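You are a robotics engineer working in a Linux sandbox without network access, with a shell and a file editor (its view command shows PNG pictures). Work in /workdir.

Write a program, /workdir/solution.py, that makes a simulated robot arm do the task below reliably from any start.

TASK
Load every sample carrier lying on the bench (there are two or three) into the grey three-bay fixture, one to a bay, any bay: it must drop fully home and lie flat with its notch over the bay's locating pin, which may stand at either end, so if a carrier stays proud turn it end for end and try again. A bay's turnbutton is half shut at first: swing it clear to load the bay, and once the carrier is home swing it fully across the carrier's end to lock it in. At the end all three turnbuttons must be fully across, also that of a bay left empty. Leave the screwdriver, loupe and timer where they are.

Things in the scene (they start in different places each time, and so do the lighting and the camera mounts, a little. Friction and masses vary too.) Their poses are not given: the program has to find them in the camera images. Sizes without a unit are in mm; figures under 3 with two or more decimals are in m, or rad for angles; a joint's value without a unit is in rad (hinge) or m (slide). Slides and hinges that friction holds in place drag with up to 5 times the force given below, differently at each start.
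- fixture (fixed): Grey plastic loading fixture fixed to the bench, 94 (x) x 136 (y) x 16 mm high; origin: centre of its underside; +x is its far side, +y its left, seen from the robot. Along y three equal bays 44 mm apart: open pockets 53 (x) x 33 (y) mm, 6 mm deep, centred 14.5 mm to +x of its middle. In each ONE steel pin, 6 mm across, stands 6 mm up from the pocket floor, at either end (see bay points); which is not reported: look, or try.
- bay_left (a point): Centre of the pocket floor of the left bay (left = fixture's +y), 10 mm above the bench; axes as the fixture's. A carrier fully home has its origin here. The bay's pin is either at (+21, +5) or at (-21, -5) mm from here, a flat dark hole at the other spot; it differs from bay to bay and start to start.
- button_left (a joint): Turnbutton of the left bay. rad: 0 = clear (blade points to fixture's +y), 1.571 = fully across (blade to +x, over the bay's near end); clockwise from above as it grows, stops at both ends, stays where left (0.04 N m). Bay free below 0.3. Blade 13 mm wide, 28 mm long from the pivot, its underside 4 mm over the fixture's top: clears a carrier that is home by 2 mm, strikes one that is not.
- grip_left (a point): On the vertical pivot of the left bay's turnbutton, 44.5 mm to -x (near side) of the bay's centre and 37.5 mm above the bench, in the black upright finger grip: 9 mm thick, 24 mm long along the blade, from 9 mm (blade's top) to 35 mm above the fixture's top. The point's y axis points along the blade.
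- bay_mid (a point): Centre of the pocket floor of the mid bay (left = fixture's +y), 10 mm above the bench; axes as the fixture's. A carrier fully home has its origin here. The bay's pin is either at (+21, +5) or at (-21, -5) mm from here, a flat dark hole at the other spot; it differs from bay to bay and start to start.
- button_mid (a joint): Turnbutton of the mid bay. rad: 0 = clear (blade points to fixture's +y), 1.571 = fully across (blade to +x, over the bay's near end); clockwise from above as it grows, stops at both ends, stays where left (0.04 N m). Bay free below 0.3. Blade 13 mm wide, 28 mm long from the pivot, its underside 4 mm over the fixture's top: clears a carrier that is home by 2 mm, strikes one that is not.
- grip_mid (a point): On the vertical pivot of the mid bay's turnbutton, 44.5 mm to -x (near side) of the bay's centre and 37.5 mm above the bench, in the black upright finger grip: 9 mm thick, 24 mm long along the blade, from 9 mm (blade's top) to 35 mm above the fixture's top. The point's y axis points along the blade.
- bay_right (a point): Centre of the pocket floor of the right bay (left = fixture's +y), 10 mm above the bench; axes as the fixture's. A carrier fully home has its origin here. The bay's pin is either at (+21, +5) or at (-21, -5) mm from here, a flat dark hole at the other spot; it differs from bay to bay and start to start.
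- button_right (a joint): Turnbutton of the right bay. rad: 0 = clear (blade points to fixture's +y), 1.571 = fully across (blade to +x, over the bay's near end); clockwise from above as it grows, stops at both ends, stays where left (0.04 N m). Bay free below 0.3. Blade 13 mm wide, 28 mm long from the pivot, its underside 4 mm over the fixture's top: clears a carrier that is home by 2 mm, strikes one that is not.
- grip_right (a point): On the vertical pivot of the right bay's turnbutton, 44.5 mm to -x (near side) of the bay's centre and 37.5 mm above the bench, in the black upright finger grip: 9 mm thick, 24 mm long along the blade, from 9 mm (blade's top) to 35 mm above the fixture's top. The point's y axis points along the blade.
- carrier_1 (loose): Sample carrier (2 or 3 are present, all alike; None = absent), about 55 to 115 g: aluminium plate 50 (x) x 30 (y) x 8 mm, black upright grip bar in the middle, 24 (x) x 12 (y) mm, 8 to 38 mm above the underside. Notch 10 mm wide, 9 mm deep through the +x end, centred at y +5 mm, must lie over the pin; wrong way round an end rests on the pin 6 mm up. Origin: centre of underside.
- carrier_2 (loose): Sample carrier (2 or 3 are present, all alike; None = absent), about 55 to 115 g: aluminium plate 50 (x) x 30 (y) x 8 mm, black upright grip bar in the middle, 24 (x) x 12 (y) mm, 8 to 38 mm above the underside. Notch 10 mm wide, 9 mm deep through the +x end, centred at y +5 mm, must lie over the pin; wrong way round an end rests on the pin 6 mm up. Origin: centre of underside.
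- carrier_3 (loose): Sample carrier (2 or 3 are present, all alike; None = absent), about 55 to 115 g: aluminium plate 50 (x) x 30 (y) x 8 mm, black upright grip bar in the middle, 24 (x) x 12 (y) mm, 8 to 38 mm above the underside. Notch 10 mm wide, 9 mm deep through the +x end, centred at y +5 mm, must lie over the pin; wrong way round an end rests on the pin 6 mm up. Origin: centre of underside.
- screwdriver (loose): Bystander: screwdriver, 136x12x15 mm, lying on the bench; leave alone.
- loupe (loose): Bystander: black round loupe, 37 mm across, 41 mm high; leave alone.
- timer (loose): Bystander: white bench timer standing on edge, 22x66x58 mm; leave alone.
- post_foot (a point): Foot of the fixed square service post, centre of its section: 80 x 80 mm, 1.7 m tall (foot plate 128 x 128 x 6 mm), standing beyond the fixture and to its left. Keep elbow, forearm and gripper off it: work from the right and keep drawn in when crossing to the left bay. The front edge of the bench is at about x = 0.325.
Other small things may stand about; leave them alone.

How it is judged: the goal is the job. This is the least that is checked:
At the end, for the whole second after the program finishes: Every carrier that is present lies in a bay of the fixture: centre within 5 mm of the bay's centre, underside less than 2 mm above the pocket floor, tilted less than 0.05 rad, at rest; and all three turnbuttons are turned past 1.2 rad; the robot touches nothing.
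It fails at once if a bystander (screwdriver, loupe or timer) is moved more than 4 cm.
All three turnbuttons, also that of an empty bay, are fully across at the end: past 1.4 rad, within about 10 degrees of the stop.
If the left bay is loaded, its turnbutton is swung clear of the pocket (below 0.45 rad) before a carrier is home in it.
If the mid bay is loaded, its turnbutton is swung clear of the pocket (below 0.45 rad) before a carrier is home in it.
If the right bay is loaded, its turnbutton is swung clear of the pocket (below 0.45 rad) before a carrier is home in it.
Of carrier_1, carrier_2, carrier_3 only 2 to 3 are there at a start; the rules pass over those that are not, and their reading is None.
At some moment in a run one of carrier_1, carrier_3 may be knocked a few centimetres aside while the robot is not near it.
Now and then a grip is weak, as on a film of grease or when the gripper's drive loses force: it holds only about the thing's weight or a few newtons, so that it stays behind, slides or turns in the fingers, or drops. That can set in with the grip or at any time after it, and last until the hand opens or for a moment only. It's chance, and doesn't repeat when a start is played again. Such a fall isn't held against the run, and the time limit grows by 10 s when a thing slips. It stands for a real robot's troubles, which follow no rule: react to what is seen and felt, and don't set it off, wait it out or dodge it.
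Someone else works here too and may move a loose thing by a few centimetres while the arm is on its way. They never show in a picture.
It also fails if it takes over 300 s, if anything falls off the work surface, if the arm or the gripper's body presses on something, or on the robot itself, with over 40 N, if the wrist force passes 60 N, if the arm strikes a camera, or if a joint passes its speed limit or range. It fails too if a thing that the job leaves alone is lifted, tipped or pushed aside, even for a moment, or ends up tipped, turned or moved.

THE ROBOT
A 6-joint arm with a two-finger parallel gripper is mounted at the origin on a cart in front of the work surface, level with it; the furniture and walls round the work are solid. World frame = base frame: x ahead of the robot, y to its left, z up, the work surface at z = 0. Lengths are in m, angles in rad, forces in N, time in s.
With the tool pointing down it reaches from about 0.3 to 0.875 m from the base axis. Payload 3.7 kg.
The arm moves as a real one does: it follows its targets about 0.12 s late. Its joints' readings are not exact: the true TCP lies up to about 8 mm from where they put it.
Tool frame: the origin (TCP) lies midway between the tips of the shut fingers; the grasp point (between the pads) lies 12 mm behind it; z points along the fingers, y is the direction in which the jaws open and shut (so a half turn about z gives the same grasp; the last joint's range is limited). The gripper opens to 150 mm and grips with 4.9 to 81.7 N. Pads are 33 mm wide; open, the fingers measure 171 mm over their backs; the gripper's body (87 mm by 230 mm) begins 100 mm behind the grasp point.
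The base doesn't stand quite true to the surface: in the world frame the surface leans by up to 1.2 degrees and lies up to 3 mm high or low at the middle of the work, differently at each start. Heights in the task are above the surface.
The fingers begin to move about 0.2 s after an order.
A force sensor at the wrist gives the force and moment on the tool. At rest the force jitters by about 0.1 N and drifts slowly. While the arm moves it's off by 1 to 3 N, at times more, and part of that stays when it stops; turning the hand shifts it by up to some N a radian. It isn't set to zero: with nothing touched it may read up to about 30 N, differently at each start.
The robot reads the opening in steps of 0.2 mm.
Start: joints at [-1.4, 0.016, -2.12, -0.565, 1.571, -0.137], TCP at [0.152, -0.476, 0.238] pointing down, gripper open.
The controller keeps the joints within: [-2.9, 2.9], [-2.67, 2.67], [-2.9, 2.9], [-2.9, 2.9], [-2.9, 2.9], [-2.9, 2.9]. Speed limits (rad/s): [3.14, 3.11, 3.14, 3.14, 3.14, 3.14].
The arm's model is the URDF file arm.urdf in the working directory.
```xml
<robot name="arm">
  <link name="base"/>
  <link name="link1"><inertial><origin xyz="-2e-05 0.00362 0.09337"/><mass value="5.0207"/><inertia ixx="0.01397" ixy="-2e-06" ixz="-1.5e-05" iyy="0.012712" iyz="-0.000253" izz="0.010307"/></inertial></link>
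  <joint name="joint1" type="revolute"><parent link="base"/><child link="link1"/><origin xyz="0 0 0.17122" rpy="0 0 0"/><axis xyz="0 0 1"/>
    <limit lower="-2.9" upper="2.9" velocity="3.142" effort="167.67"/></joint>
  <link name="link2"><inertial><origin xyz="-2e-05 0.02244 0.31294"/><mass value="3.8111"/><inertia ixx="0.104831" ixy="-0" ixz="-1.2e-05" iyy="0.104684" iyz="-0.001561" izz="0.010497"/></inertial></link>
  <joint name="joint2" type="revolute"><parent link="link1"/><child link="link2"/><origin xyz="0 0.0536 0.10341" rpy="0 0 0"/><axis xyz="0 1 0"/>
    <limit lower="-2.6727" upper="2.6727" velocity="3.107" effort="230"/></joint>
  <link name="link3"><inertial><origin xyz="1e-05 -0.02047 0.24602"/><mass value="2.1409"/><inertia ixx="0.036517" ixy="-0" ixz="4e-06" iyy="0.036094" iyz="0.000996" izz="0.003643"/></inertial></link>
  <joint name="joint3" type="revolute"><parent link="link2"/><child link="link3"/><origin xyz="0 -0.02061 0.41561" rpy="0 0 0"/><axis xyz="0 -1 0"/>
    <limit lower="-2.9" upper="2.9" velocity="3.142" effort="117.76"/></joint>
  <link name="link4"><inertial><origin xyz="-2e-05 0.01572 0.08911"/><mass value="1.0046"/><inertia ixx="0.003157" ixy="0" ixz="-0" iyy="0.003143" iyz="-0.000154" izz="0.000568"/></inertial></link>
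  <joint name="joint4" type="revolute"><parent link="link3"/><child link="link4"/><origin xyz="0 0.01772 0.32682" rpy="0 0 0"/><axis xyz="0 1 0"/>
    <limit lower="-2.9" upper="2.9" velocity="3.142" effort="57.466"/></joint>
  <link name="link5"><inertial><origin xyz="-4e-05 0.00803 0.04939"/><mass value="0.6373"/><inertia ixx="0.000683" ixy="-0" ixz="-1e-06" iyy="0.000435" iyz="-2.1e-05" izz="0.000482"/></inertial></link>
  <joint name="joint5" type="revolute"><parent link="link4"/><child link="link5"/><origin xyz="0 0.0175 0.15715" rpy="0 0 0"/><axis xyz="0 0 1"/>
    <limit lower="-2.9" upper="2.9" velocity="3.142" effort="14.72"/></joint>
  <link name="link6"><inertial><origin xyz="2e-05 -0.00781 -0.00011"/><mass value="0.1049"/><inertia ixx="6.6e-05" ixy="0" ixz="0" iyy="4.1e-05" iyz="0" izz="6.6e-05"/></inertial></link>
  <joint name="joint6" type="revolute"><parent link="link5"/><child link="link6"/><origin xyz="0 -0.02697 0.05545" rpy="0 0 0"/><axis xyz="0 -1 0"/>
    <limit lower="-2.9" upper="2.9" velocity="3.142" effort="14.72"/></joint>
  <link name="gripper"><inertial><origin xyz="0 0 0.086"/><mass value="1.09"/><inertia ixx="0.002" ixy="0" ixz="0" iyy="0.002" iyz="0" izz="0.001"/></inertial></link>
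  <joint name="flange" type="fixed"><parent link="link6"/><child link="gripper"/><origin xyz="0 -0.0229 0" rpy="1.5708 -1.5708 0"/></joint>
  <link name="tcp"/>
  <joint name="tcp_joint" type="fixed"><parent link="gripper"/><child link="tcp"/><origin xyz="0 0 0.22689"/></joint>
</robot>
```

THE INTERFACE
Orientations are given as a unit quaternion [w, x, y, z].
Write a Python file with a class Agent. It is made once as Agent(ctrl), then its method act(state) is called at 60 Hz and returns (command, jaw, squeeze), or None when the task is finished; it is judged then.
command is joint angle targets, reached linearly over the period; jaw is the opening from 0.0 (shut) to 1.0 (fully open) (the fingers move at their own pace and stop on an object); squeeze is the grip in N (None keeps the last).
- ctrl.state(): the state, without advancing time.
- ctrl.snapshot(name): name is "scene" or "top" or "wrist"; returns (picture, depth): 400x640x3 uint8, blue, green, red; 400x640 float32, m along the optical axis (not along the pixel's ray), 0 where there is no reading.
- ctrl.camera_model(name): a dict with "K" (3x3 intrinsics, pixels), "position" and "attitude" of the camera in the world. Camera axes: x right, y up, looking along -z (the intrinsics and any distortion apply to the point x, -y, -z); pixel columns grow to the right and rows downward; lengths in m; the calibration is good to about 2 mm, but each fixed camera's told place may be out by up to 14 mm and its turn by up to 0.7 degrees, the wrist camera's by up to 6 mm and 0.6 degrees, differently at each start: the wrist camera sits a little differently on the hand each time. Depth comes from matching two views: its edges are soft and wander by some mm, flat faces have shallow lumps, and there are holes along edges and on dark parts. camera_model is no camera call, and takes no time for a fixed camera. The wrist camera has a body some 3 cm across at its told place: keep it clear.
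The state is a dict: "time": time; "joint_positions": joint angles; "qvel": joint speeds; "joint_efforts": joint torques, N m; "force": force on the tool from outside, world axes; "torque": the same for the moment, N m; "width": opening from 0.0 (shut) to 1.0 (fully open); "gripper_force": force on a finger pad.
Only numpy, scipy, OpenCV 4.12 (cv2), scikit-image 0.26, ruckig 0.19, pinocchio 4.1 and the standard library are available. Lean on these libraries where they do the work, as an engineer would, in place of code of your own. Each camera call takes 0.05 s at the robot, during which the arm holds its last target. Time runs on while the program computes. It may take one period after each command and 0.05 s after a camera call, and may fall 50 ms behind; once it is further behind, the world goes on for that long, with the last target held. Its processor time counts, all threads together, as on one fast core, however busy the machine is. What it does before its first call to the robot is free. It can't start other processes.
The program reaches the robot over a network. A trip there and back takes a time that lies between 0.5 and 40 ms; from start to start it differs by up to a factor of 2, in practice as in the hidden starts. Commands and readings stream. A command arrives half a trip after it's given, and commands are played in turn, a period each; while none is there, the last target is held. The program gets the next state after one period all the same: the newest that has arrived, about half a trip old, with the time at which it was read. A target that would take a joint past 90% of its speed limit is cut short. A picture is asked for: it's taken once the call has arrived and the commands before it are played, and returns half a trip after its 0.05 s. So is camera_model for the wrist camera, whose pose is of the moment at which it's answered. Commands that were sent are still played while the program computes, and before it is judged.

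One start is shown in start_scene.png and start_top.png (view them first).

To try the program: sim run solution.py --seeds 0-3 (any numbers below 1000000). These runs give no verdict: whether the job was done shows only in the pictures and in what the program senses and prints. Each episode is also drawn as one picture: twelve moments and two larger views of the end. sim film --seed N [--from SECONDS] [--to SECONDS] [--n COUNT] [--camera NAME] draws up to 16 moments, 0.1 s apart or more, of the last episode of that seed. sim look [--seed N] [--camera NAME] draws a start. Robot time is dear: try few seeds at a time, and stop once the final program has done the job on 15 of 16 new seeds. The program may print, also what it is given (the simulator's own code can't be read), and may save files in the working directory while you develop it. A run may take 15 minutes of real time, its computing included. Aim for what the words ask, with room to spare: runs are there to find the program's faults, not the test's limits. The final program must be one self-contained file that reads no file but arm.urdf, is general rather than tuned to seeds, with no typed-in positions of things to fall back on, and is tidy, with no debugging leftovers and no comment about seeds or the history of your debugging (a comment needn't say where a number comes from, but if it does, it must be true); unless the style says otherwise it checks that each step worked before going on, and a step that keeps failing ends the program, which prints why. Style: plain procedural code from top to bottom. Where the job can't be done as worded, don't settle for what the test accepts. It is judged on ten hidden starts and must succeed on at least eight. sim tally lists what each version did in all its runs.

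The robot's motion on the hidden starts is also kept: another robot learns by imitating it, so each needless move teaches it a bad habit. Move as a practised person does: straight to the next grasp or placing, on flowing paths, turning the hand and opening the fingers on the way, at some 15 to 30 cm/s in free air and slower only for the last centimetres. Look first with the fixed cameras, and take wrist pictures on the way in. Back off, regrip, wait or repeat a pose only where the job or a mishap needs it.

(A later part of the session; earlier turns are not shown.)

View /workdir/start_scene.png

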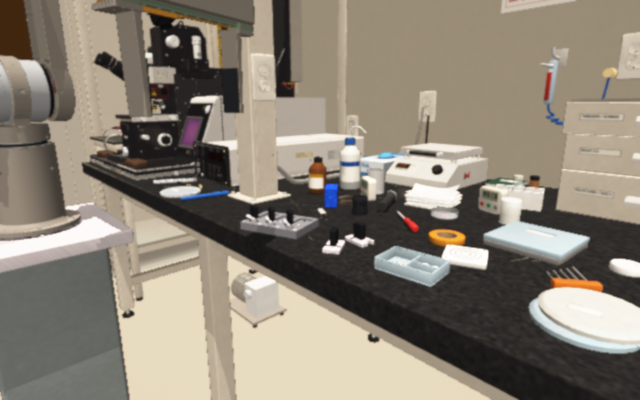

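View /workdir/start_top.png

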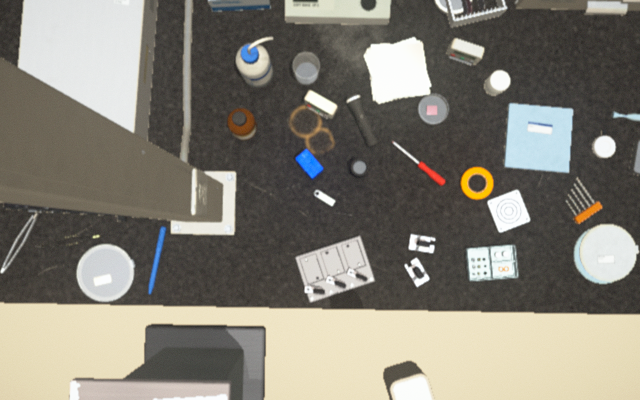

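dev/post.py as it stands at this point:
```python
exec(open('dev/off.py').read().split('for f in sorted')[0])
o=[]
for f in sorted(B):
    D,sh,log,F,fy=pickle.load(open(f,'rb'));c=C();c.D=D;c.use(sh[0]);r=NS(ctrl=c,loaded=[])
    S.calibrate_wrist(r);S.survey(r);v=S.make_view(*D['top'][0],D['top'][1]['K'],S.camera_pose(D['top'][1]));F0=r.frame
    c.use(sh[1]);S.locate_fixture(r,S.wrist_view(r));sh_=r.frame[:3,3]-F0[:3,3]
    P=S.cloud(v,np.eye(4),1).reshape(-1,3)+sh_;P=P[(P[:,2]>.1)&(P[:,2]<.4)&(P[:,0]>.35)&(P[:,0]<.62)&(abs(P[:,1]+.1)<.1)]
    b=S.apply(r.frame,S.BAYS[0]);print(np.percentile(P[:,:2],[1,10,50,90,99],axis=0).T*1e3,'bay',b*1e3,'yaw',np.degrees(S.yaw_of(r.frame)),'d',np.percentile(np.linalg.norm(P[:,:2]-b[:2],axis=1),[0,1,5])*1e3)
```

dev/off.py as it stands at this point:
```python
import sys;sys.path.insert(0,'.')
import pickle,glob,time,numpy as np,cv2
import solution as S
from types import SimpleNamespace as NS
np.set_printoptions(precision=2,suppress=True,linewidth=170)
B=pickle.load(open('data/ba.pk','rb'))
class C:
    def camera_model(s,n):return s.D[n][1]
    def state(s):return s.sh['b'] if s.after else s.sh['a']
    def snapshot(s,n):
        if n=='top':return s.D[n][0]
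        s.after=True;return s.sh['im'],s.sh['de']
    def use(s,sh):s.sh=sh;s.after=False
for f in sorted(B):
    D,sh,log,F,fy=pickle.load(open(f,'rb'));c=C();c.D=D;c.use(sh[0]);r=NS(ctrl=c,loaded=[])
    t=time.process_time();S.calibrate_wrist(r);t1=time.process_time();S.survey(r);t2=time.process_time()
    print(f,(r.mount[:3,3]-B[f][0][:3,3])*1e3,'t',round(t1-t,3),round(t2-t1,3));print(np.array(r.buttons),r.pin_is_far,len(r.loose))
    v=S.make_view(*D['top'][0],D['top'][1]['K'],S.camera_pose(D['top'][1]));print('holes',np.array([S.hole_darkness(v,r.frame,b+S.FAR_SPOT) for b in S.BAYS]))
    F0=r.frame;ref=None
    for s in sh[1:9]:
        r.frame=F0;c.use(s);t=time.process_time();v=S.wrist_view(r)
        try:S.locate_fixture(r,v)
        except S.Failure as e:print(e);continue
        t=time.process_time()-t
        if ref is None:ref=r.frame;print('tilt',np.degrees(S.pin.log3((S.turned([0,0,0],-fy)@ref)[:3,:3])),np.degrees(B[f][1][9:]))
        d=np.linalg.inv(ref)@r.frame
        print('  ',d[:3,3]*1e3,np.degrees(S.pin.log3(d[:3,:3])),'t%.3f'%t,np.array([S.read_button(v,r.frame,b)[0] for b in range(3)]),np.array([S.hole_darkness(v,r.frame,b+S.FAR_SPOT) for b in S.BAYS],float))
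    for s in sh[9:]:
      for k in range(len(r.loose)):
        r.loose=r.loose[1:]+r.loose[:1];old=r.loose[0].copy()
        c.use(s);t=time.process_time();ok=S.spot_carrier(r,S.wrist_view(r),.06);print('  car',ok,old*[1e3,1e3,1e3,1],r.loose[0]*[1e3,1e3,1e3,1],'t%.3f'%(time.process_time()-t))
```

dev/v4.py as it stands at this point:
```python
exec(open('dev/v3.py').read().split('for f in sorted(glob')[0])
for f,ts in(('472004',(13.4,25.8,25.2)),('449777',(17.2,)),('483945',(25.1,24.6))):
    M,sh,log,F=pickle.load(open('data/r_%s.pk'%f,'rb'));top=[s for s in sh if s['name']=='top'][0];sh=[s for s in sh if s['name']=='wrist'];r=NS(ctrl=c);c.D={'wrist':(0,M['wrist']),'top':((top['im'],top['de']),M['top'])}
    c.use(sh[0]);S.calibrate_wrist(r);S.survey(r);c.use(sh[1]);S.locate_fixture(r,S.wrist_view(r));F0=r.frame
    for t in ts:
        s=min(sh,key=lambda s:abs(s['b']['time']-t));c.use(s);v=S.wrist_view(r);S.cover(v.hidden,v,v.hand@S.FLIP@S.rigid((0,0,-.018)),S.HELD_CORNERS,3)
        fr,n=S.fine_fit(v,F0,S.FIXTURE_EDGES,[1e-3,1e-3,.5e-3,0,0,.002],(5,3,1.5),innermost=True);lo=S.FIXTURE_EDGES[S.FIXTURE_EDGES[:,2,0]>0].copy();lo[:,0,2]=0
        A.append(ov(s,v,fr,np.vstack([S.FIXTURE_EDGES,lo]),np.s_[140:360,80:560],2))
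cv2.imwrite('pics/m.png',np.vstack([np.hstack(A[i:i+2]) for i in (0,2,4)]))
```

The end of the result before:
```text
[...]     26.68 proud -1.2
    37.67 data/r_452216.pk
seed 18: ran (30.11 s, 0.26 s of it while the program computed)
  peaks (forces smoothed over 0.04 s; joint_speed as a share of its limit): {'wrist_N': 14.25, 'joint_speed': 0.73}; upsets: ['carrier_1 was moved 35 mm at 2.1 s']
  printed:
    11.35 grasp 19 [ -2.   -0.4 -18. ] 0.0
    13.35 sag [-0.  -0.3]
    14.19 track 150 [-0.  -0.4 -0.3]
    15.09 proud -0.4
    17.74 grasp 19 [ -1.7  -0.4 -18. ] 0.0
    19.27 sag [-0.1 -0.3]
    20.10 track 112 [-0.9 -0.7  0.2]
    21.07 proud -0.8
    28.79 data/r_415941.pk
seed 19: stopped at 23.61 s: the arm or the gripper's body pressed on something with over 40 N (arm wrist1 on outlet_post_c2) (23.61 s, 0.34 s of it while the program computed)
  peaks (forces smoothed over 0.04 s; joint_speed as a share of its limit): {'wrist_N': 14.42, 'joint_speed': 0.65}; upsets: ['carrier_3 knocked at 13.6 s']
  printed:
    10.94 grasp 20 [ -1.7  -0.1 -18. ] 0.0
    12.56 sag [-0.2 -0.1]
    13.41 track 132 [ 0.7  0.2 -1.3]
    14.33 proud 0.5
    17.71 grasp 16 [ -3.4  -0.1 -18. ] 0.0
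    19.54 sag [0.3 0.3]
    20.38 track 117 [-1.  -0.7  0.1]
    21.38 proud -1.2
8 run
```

```bash
cd /workdir; sim film --seed 19 --from 12 --to 23.6 --n 12 --camera top
```

```text
picture: /workdir/pics/part_0_19.png
```

View /workdir/pics/part_0_19.png

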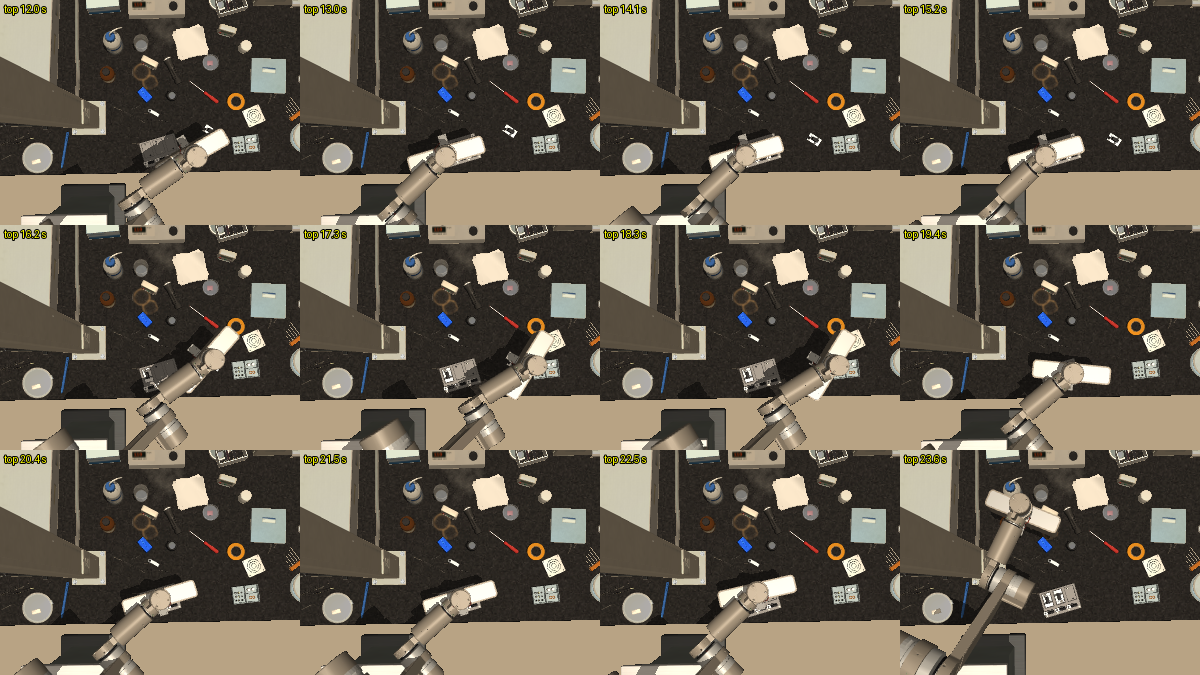

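```bash
cd /workdir; cat > dev/cap2.py <<'E'
import pickle
class Agent:
    def __init__(s, c): s.c=c
    def act(s, st):
        c=s.c;D={n:(None,c.camera_model(n)) for n in('top','wrist')};D['top']=(c.snapshot('top'),D['top'][1])
        a=c.state();p=c.snapshot('wrist');sh=dict(a=a,b=c.state(),im=p[0],de=p[1])
        n='s_%d'%int(D['top'][1]['position'][0]*1e6);print(n);pickle.dump((D,sh),open('/workdir/data/%s.pk'%n,'wb'))
E
sim run dev/cap2.py --seeds 19-58 | grep -E "^seed|s_" | paste - - | awk '{print $2,$NF}' | tr '\n' ' '
cat > dev/sv.py <<'E'
exec(open('dev/off.py').read().split('for f in sorted')[0])
c=C();o=[];ff=S.fine_fit
for f in sorted(glob.glob('data/s_*')):
    D,sh=pickle.load(open(f,'rb'));c.D=D;c.use(sh);r=NS(ctrl=c);sup=[]
    def spy(*a,**k):
        x=ff(*a,**k);sup.append(x[1]);return x
    S.fine_fit=spy;S.calibrate_wrist(r);S.fine_fit=ff
    M0=np.linalg.inv(S.forward(sh['a']['joint_positions']))@S.camera_pose(D['wrist'][1]);d=r.mount@np.linalg.inv(M0)
    v=S.make_view(*D['top'][0],D['top'][1]['K'],S.camera_pose(D['top'][1]))
    try:S.survey(r)
    except S.Failure as e:print('FAIL',e)
    print(f[5:-3],sorted(sup)[::-1][:3],(r.mount[:3,3]-M0[:3,3])*1e3,np.degrees(S.pin.log3(d[:3,:3])),'F',r.frame[:2,3],'%.2f'%S.yaw_of(r.frame),np.array(r.buttons),np.array([S.hole_darkness(v,r.frame,b+S.FAR_SPOT) for b in S.BAYS]),len(r.loose))
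    if len(sys.argv)>1:
      pl=S.bench_plane(v,r.frame,.03);Z=S.cloud(v,pl,1)[...,2].astype(np.float32);ends,bar=S.grid((-21,21),(-12,12),(8,)),S.grid((-7,0,7),(-2,2),(30,))
      for p in S.light_rectangles(v,.008,.05,.03):
        print('      ',p[:2,3],'dark %.2f'%(S.brightness(v,p,ends)-S.brightness(v,p,bar)),'h',np.array([np.nanmedian(S.sample(Z,S.project(v,p,x).round())) for x in(ends,bar)])*1e3,S.fine_fit(v,p,S.PLATE_EDGES,[.003,.003,0,0,0,.1],(1.5,1))[1])
    im=cv2.resize(D['top'][0][0][170:310,280:472],None,fx=1.25,fy=1.25)
    for k in r.loose:cv2.circle(im,tuple(((S.project(v,r.frame,k[None,:3])[0]-[280,170])*1.25).astype(int)),3,(0,0,255),-1)
    o.append(im)
cv2.imwrite('pics/m.png',np.vstack([np.hstack(o[i:i+8]) for i in range(0,40,8)]))
E
export OMP_NUM_THREADS=1 OPENBLAS_NUM_THREADS=1; echo; python dev/sv.py 1
```

View /workdir/pics/m.png

```text
19: s_435446 20: s_455849 21: s_489555 22: s_474149 23: s_438141 24: s_443430 25: s_466292 26: s_441872 27: s_439493 28: s_418021 29: s_467966 30: s_407138 31: s_412716 32: s_447492 33: s_487782 34: s_465407 35: s_464536 36: s_455103 37: s_479418 38: s_433131 39: s_434170 40: s_454016 41: s_435671 42: s_439852 43: s_459961 44: s_455779 45: s_465459 46: s_426313 47: s_459045 48: s_463127 49: s_448855 50: s_479276 51: s_433826 52: s_466791 53: s_460948 54: s_467619 55: s_436951 56: s_470480 57: s_426187 58: s_488928 
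s_407138 [160, 160, 160] [ 3.54 -0.89 -2.76] [-0.28 -0.02  0.03] F [ 0.37 -0.38] 0.43 [0.68 0.68 0.76] [-0.22  0.44  0.56] 3
       [ 0.36 -0.53] dark 1.32 h [ 1.67 24.33] 95
       [ 0.44 -0.55] dark 1.32 h [ 2.24 20.67] 95
       [ 0.48 -0.49] dark 1.37 h [ 0.42 24.84] 93
       [ 0.79 -0.22] dark -0.48 h [105.19 136.39] 30
s_412716 [158, 158, 155] [-3.77 -4.09 -0.14] [ 0.36  0.44 -0.38] F [ 0.41 -0.38] 0.39 [1.   0.88 0.64] [ 0.44 -0.14 -0.14] 2
       [ 0.38 -0.52] dark 1.02 h [ 5.82 25.07] 93
       [ 0.46 -0.55] dark 1.02 h [ 1.38 19.32] 91
s_418021 [162, 162, 162] [-2.24  2.74 -2.33] [ 0.16 -0.09 -0.07] F [ 0.39 -0.35] 0.27 [1.02 1.1  0.46] [0.49 0.55 0.48] 3
       [ 0.37 -0.52] dark 1.28 h [ 4.  23.7] 88
       [ 0.45 -0.53] dark 1.24 h [ 1.54 28.46] 86
       [ 0.5  -0.47] dark 1.18 h [ 1.61 23.96] 91
s_426187 [160, 160, 150] [-3.92 -0.36  3.39] [-0.13  0.5  -0.2 ] F [ 0.39 -0.37] 0.35 [0.46 0.92 1.15] [-0.04 -0.06 -0.06] 3
       [ 0.38 -0.53] dark 1.22 h [ 5.4  24.54] 92
       [ 0.44 -0.54] dark 1.25 h [ 2.35 22.72] 91
       [ 0.5  -0.48] dark 1.22 h [ 0.28 26.15] 92
       [ 0.6  -0.31] dark -0.02 h [33.36 45.19] 74
       [ 0.66 -0.32] dark -0.08 h [-1.31 -2.33] 37
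s_426313 [159, 158, 151] [-3.39  0.2   0.16] [-0.16 -0.02  0.23] F [ 0.4 -0.4] 0.44 [0.86 1.04 0.98] [ 0.48 -0.03 -0.09] 2
       [ 0.44 -0.56] dark 1.15 h [ 6.63 28.13] 94
       [ 0.5  -0.51] dark 1.24 h [ 1.12 29.68] 95
       [ 0.6  -0.32] dark -0.03 h [32.13 46.42] 72
       [ 0.66 -0.33] dark -0.09 h [0.01 0.93] 41
       [ 0.8  -0.21] dark 0.47 h [120.5  145.97] 22
s_433131 [157, 157, 157] [ 2.05 -1.32  0.8 ] [ 0.1   0.5  -0.31] F [ 0.4  -0.37] 0.44 [0.94 0.56 0.46] [-0.14 -0.1  -0.14] 2
       [ 0.45 -0.54] dark 1.23 h [ 6.75 24.57] 89
       [ 0.52 -0.48] dark 1.23 h [ 2.08 28.53] 92
s_433826 [160, 160, 159] [-1.63  1.12 -5.17] [-0.24  0.12 -0.01] F [ 0.39 -0.37] 0.31 [0.78 0.6  0.89] [-0.03  0.01  0.52] 2
       [ 0.37 -0.5 ] dark 1.20 h [ 6.47 29.72] 93
       [ 0.49 -0.49] dark 1.14 h [ 4.83 20.54] 94
       [ 0.59 -0.3 ] dark -0.03 h [25.33 48.41] 75
       [ 0.65 -0.31] dark -0.05 h [-2.38 -3.7 ] 41
       [ 0.71 -0.39] dark 0.11 h [12.68 25.12] 51
       [ 0.79 -0.17] dark 0.34 h [102.88 134.78] 21
s_434170 [162, 161, 161] [-3.26 -2.8  -0.91] [-0.09  0.59  0.11] F [ 0.39 -0.38] 0.34 [0.8  0.62 0.54] [-0.15  0.46  0.41] 3
       [ 0.13 -0.22] dark -0.10 h [-690.52 -686.48] 53
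       [ 0.39 -0.54] dark 1.18 h [ 7.06 24.59] 96
       [ 0.45 -0.55] dark 1.27 h [ 6.43 25.6 ] 92
       [ 0.5  -0.49] dark 1.19 h [ 2.9  24.58] 88
       [ 0.6  -0.31] dark -0.02 h [37.81 50.94] 77
       [ 0.66 -0.32] dark 0.01 h [-0.09  1.64] 48
       [ 0.72 -0.41] dark 0.33 h [11.41 21.78] 56
       [ 0.4  -0.37] dark -0.01 h [12.3  13.48] 87
s_435446 [162, 162, 161] [ 1.92  2.53 -0.24] [ 0.05 -0.04 -0.44] F [ 0.39 -0.35] 0.27 [0.78 0.46 0.5 ] [-0.15  0.48 -0.2 ] 3
       [ 0.39 -0.5 ] dark 1.15 h [ 2.58 25.64] 93
       [ 0.46 -0.53] dark 1.16 h [ 3.25 22.2 ] 94
       [ 0.4 -0.3] dark -0.03 h [10.1  13.07] 87
       [ 0.41 -0.34] dark 0.00 h [ 9.15 12.85] 91
       [ 0.42 -0.39] dark 0.00 h [8.5  8.89] 92
       [ 0.81 -0.18] dark 0.65 h [105.12 137.65] 20
s_435671 [159, 159, 146] [-4.56  0.45  3.3 ] [ 0.25  0.83 -0.06] F [ 0.38 -0.36] 0.50 [1.02 0.5  0.96] [-0.21  0.47  0.41] 2
       [ 0.37 -0.53] dark 1.12 h [ 2.98 26.69] 86
       [ 0.43 -0.54] dark 1.16 h [ 2.9  17.88] 88
       [ 0.69 -0.54] dark -0.32 h [4.95 5.98] 24
s_436951 [162, 161, 149] [-4.26  1.71  3.  ] [0.14 0.61 0.12] F [ 0.38 -0.36] 0.31 [0.64 0.72 0.6 ] [-0.08  0.6  -0.16] 2
       [ 0.37 -0.52] dark 1.32 h [ 4.53 26.51] 88
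       [ 0.49 -0.49] dark 1.26 h [ 4.86 28.1 ] 86
       [0.57 0.23] dark -0.01 h [936.71 941.52] 13
       [0.65 0.05] dark 0.25 h [715.17 724.74] 10
       [ 0.39 -0.32] dark -0.17 h [ 9.12 10.48] 15
s_438141 [159, 159, 146] [ 0.18 -0.36  3.66] [ 0.26  0.74 -0.22] F [ 0.39 -0.38] 0.27 [0.96 1.04 0.82] [ 0.51 -0.37  0.5 ] 2
       [ 0.38 -0.53] dark 1.44 h [ 0.28 21.94] 83
       [ 0.44 -0.55] dark 1.47 h [ 8.3  28.89] 58
       [ 0.59 -0.32] dark -0.03 h [26.23 47.69] 59
       [ 0.8  -0.18] dark -0.58 h [126.67 134.37] 35
s_439493 [162, 162, 154] [-0.52 -2.87 -2.61] [0.33 0.19 0.09] F [ 0.4  -0.39] 0.35 [0.72 0.56 0.94] [ 0.53 -0.14 -0.12] 2
       [ 0.37 -0.52] dark 1.39 h [-0.97 18.18] 93
       [ 0.51 -0.5 ] dark 1.38 h [ 1.3  24.39] 93
       [ 0.6  -0.32] dark -0.02 h [29.25 51.15] 80
       [ 0.66 -0.32] dark -0.08 h [ 0.49 -1.47] 36
       [ 0.81 -0.21] dark -0.42 h [101.68 128.86] 37
s_439852 [161, 161, 156] [ 0.62  2.84 -0.03] [0.15 0.13 0.18] F [ 0.39 -0.38] 0.45 [0.92 1.1  0.62] [ 0.48 -0.15 -0.18] 3
       [ 0.37 -0.53] dark 1.16 h [ 8.16 29.04] 89
       [ 0.45 -0.55] dark 1.11 h [ 4.6  25.24] 92
       [ 0.5  -0.51] dark 1.11 h [ 5.88 24.44] 91
       [ 0.5  -0.72] dark 0.03 h [7.71 2.89] 24
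s_441872 [161, 161, 161] [3.7  0.24 0.42] [-0.18  0.56 -0.38] F [ 0.37 -0.37] 0.45 [0.72 0.66 0.42] [-0.08  0.41  0.35] 3
       [ 0.36 -0.5 ] dark 0.85 h [-0.3  25.84] 95
       [ 0.42 -0.55] dark 0.98 h [ 2.59 19.22] 93
       [ 0.48 -0.48] dark 1.00 h [-2.17 24.03] 96
       [ 0.58 -0.3 ] dark -0.05 h [36.83 48.1 ] 70
       [ 0.7 -0.4] dark 0.26 h [10.45 13.65] 40
       [ 0.36 -0.33] dark -0.05 h [8.16 8.81] 83
       [ 0.38 -0.37] dark -0.03 h [12.9  14.13] 88
       [ 0.4  -0.41] dark -0.00 h [12.    9.91] 91
       [ 0.78 -0.18] dark 0.48 h [119.84 135.69] 23
s_443430 [159, 158, 146] [-4.62  3.9  -2.31] [-0.26  0.13  0.15] F [ 0.37 -0.36] 0.41 [1.06 0.82 0.54] [ 0.5  -0.02 -0.12] 2
       [ 0.43 -0.54] dark 1.11 h [-3.95 23.02] 93
       [ 0.48 -0.48] dark 1.19 h [ 3.2  15.16] 93
       [ 0.58 -0.29] dark -0.03 h [38.71 45.87] 81
       [ 0.64 -0.3 ] dark -0.09 h [1.84 4.48] 43
s_447492 [153, 153, 149] [-1.09 -0.51  1.8 ] [-0.22  0.42 -0.5 ] F [ 0.38 -0.35] 0.35 [0.66 0.76 0.38] [-0.05 -0.05  0.52] 3
       [ 0.38 -0.49] dark 1.18 h [-0.17 26.64] 88
       [ 0.45 -0.52] dark 1.20 h [ 3.38 21.45] 86
       [ 0.5  -0.47] dark 1.23 h [ 7.81 20.33] 89
       [ 0.6  -0.29] dark -0.03 h [35.96 48.23] 79
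       [ 0.66 -0.29] dark -0.09 h [ 0.33 -1.36] 38
       [ 0.38 -0.3 ] dark 0.00 h [12.07 11.63] 87
       [ 0.39 -0.34] dark -0.02 h [12.56 11.99] 81
       [ 0.41 -0.38] dark 0.00 h [10.54  8.03] 92
       [ 0.8  -0.17] dark 0.77 h [108.79 144.81] 17
s_448855 [159, 155, 155] [-3.7  -2.16 -0.1 ] [-0.07  0.62  0.16] F [ 0.38 -0.37] 0.43 [0.42 0.78 0.44] [0.55 0.5  0.45] 3
       [ 0.37 -0.51] dark 1.13 h [ 4.35 19.14] 94
       [ 0.44 -0.55] dark 1.19 h [ 3.32 15.25] 95
       [ 0.5  -0.49] dark 1.14 h [ 2.9  22.48] 93
       [0.54 0.13] dark 0.06 h [852.85 845.19] 9
       [0.55 0.2 ] dark 0.05 h [902.2  913.96] 20
       [ 0.59 -0.31] dark -0.02 h [31.11 50.14] 76
s_454016 [158, 158, 158] [-0.15  3.48 -5.46] [-0.23  0.56  0.18] F [ 0.37 -0.38] 0.26 [0.7  0.74 0.58] [-0.06  0.46  0.46] 2
       [ 0.35 -0.54] dark 1.14 h [ 5.23 22.8 ] 93
       [ 0.43 -0.57] dark 1.14 h [ 2.02 24.35] 94
       [ 0.37 -0.34] dark -0.01 h [8.24 6.05] 85
       [ 0.4  -0.42] dark 0.01 h [16.46  9.91] 93
s_455103 [160, 153, 132] [-0.31 -2.83 -3.07] [-0.18 -0.05  0.04] F [ 0.37 -0.38] 0.37 [0.74 0.94 0.58] [0.53 0.57 0.54] 3
       [ 0.37 -0.54] dark 1.21 h [ 4.6  23.92] 85
       [ 0.43 -0.56] dark 1.23 h [ 5.45 28.73] 88
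       [ 0.5 -0.5] dark 1.24 h [ 4.66 22.24] 89
       [0.6  0.14] dark 0.01 h [841.12 851.55] 1
s_455779 [162, 160, 153] [-0.89  4.08  2.72] [ 0.16  0.86 -0.  ] F [ 0.39 -0.38] 0.54 [0.64 0.52 0.96] [ 0.53  0.57 -0.26] 2
       [ 0.39 -0.52] dark 1.42 h [ 1.18 22.33] 94
       [ 0.46 -0.54] dark 1.46 h [ 2.24 24.15] 95
s_455849 [160, 160, 160] [-1.57 -0.41  1.18] [-0.09  0.75  0.12] F [ 0.38 -0.39] 0.41 [0.48 0.6  0.45] [-0.32 -0.29  0.56] 2
       [ 0.37 -0.53] dark 1.19 h [ 7.23 29.53] 89
       [ 0.49 -0.5 ] dark 1.37 h [ 8.61 29.14] 91
       [ 0.66 -0.2 ] dark -0.25 h [12.33 59.66] 41
s_459045 [161, 161, 160] [-3.41  2.18 -4.78] [0.58 0.6  0.03] F [ 0.4  -0.36] 0.28 [0.78 0.58 0.68] [ 0.71  0.62 -0.04] 2
       [ 0.39 -0.49] dark 1.25 h [ 5.92 28.13] 83
       [ 0.46 -0.55] dark 1.31 h [ 0.59 25.95] 85
       [ 0.61 -0.3 ] dark -0.03 h [31.73 41.71] 79
       [ 0.67 -0.31] dark -0.10 h [-2.12 -0.02] 41
s_459961 [162, 162, 162] [-4.18  0.14  0.75] [ 0.2   0.13 -0.25] F [ 0.38 -0.39] 0.51 [0.6  0.85 0.38] [0.55 0.44 0.03] 2
       [ 0.44 -0.55] dark 0.92 h [ 5.52 24.32] 86
       [ 0.5  -0.49] dark 0.97 h [ 3.26 29.4 ] 85
       [ 0.59 -0.3 ] dark -0.02 h [36.45 46.12] 84
       [ 0.65 -0.31] dark -0.11 h [-0.91  3.18] 40
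s_460948 [162, 162, 162] [-1.57 -0.02 -3.13] [-0.2   0.17 -0.21] F [ 0.38 -0.38] 0.54 [0.48 1.06 0.74] [-0.18 -0.26  0.66] 3
       [ 0.39 -0.53] dark 1.52 h [ 6.93 28.59] 85
       [ 0.45 -0.56] dark 1.47 h [ 6.09 25.5 ] 90
       [ 0.5  -0.51] dark 1.45 h [ 4.62 25.06] 74
       [ 0.59 -0.32] dark -0.02 h [22.93 46.46] 81
       [ 0.65 -0.33] dark -0.11 h [-2.    0.28] 42
       [ 0.37 -0.33] dark 0.00 h [10.86  7.74] 88
s_463127 [162, 161, 153] [-4.88  3.29 -2.13] [ 0.03 -0.01 -0.16] F [ 0.39 -0.38] 0.45 [1.1  0.46 0.74] [-0.19 -0.2  -0.24] 3
       [ 0.38 -0.52] dark 1.37 h [ 4.13 27.84] 89
       [ 0.45 -0.57] dark 1.32 h [ 3.35 25.29] 90
       [ 0.51 -0.51] dark 1.14 h [ 7.72 33.43] 63
       [ 0.6  -0.32] dark -0.02 h [33.49 44.42] 78
       [ 0.66 -0.33] dark -0.21 h [-1.01 -2.34] 40
       [ 0.25 -0.2 ] dark -0.03 h [-680.77 -675.2 ] 23
       [ 0.4  -0.37] dark 0.00 h [11.47 11.96] 83
s_464536 [161, 160, 160] [ 2.92 -1.58 -4.92] [-0.26  0.42  0.27] F [ 0.38 -0.38] 0.54 [0.86 0.46 0.9 ] [-0.09  0.58  0.54] 2
       [ 0.37 -0.53] dark 1.23 h [ 9.83 24.57] 92
       [ 0.45 -0.56] dark 1.30 h [ 0.   21.31] 94
       [ 0.83 -0.2 ] dark -0.71 h [50.77 78.88] 28
       [ 0.59 -0.31] dark -0.05 h [38.26 49.85] 70
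s_465407 [161, 161, 154] [ 2.94  2.98 -0.15] [0.31 0.42 0.06] F [ 0.37 -0.38] 0.45 [0.86 0.66 0.8 ] [-0.14 -0.14 -0.16] 3
       [ 0.37 -0.54] dark 1.16 h [ 4.35 21.03] 94
       [ 0.44 -0.55] dark 1.20 h [ 1.9  25.25] 93
       [ 0.49 -0.51] dark 1.23 h [ 3.65 27.3 ] 95
       [ 0.59 -0.32] dark -0.04 h [30.33 54.96] 79
s_465459 [161, 161, 161] [ 2.42  0.83 -2.57] [ 0.3   0.39 -0.06] F [ 0.4  -0.39] 0.49 [0.94 0.52 0.9 ] [-0.29  0.51 -0.36] 3
       [ 0.39 -0.53] dark 1.64 h [ 3.91 21.47] 85
       [ 0.47 -0.56] dark 1.73 h [ 3.34 26.28] 72
       [ 0.5 -0.5] dark 1.58 h [-1.47 24.66] 87
s_466292 [162, 161, 156] [2.56 3.12 0.01] [-0.29  0.14  0.14] F [ 0.37 -0.39] 0.37 [0.56 0.92 0.88] [ 0.41 -0.32  0.56] 2
       [ 0.4  -0.39] dark -0.26 h [ 8.87 12.68] 14
       [ 0.44 -0.55] dark 1.44 h [ 5.13 23.63] 94
       [ 0.49 -0.51] dark 1.43 h [ 2.13 25.81] 94
       [ 0.4  -0.71] dark -0.06 h [6.87 6.3 ] 57
s_466791 [159, 159, 159] [ 2.63  0.25 -5.64] [-0.05  0.64 -0.06] F [ 0.39 -0.39] 0.25 [1.08 0.6  0.6 ] [0.56 0.52 0.47] 2
       [ 0.46 -0.56] dark 1.58 h [ 3.63 21.42] 93
       [ 0.5  -0.52] dark 1.60 h [ 2.66 20.49] 90
s_467619 [161, 161, 161] [ 0.42  2.42 -4.18] [-0.12 -0.09 -0.21] F [ 0.39 -0.39] 0.43 [0.42 0.7  0.84] [-0.18 -0.16  0.36] 2
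       [ 0.46 -0.56] dark 1.07 h [ 3.1  27.99] 94
       [ 0.51 -0.49] dark 1.03 h [13.93 29.87] 94
s_467966 [164, 163, 154] [ 2.85 -0.34  2.05] [-0.1   0.34  0.45] F [ 0.37 -0.38] 0.34 [0.68 0.78 0.9 ] [ 0.56 -0.2   0.58] 3
       [ 0.36 -0.52] dark 1.37 h [11.36 27.45] 93
       [ 0.45 -0.55] dark 1.39 h [ 5.53 26.4 ] 92
       [ 0.5 -0.5] dark 1.33 h [ 4.38 26.08] 92
       [ 0.5  -0.06] dark 0.04 h [427.47 449.56] 0
       [0.54 0.01] dark -0.01 h [630.16 636.8 ] 0
       [ 0.59 -0.31] dark -0.02 h [32.04 54.14] 77
       [ 0.37 -0.33] dark 0.01 h [13.99 14.27] 88
s_470480 [152, 145, 124] [-3.78 -2.01 -2.37] [ 0.08  0.11 -0.22] F [ 0.4 -0.4] 0.46 [1.02 0.7  0.8 ] [ 0.52 -0.28 -0.26] 3
       [ 0.39 -0.54] dark 1.54 h [ 2.83 26.71] 93
       [ 0.45 -0.57] dark 1.52 h [ 1.13 26.71] 90
       [ 0.5 -0.5] dark 1.51 h [ 8.4  24.63] 86
s_474149 [157, 157, 153] [ 2.11 -0.24 -2.45] [0.13 0.12 0.28] F [ 0.38 -0.39] 0.44 [0.8  0.66 0.42] [-0.09  0.43 -0.09] 3
       [ 0.37 -0.51] dark 1.05 h [ 1.35 21.65] 89
       [ 0.43 -0.54] dark 1.11 h [-1.28 22.52] 87
       [ 0.49 -0.5 ] dark 1.07 h [ 1.55 24.18] 89
       [ 0.59 -0.31] dark -0.06 h [29.1  49.65] 77
       [ 0.65 -0.32] dark -0.12 h [-2.11 -3.8 ] 39
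       [ 0.39 -0.38] dark -0.00 h [9.4  8.25] 89
       [ 0.41 -0.42] dark 0.00 h [7.69 7.41] 89
       [ 0.79 -0.19] dark 0.42 h [125.22 147.38] 23
s_479276 [162, 162, 161] [-0.74 -4.02 -0.01] [-0.28  0.34 -0.43] F [ 0.38 -0.37] 0.54 [0.92 0.46 0.78] [ 0.56 -0.27  0.58] 2
       [ 0.44 -0.57] dark 1.65 h [ 0.94 22.06] 93
       [ 0.49 -0.51] dark 1.62 h [ 0.35 26.61] 94
       [ 0.78 -0.18] dark -0.60 h [ 70.56 113.34] 34
s_479418 [161, 161, 161] [ 1.8   1.8  -4.11] [ 0.25  0.   -0.11] F [ 0.4  -0.37] 0.47 [0.64 0.92 0.64] [ 0.51 -0.14 -0.12] 3
       [ 0.38 -0.52] dark 1.31 h [ 5.9  24.26] 89
       [ 0.45 -0.54] dark 1.33 h [ 2.94 28.2 ] 78
       [ 0.52 -0.49] dark 1.29 h [ 6.04 27.09] 85
       [ 0.6  -0.31] dark -0.02 h [34.35 52.52] 75
       [ 0.66 -0.31] dark -0.13 h [-1.51 -0.25] 41
       [ 0.39 -0.32] dark 0.00 h [11.64  8.84] 91
       [ 0.43 -0.4 ] dark 0.01 h [8.94 8.54] 87
       [ 0.8  -0.17] dark -0.13 h [135.8  141.52] 32
s_487782 [158, 156, 147] [-5.62 -1.36 -1.21] [-0.2   0.19 -0.47] F [ 0.38 -0.37] 0.32 [0.96 0.98 0.6 ] [ 0.67 -0.18  0.55] 2
       [ 0.37 -0.52] dark 1.39 h [ 5.62 24.91] 93
       [ 0.5  -0.49] dark 1.27 h [-0.63 15.47] 87
       [ 0.8 -0.2] dark -0.25 h [112.49 130.21] 27
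s_488928 [163, 162, 160] [-3.73  2.61 -0.31] [0.13 0.43 0.28] F [ 0.39 -0.37] 0.32 [0.7  0.48 0.56] [-0.25  0.43  0.39] 2
       [ 0.45 -0.56] dark 1.27 h [ 3.43 26.36] 94
       [ 0.5 -0.5] dark 1.30 h [ 3.22 23.3 ] 95
       [ 0.6  -0.32] dark -0.01 h [28.59 46.05] 79
       [ 0.66 -0.33] dark -0.09 h [-5.13 -4.69] 36
s_489555 [155, 154, 153] [-2.32  0.36  0.96] [0.31 0.32 0.02] F [ 0.4  -0.36] 0.27 [0.94 0.5  0.92] [-0.11  0.48 -0.1 ] 3
       [ 0.39 -0.51] dark 1.21 h [ 6.39 27.53] 76
       [ 0.45 -0.53] dark 1.17 h [ 4.82 27.67] 90
       [ 0.51 -0.48] dark 1.18 h [ 9.64 24.84] 90
       [ 0.81 -0.19] dark -0.35 h [114.79 130.32] 42
```

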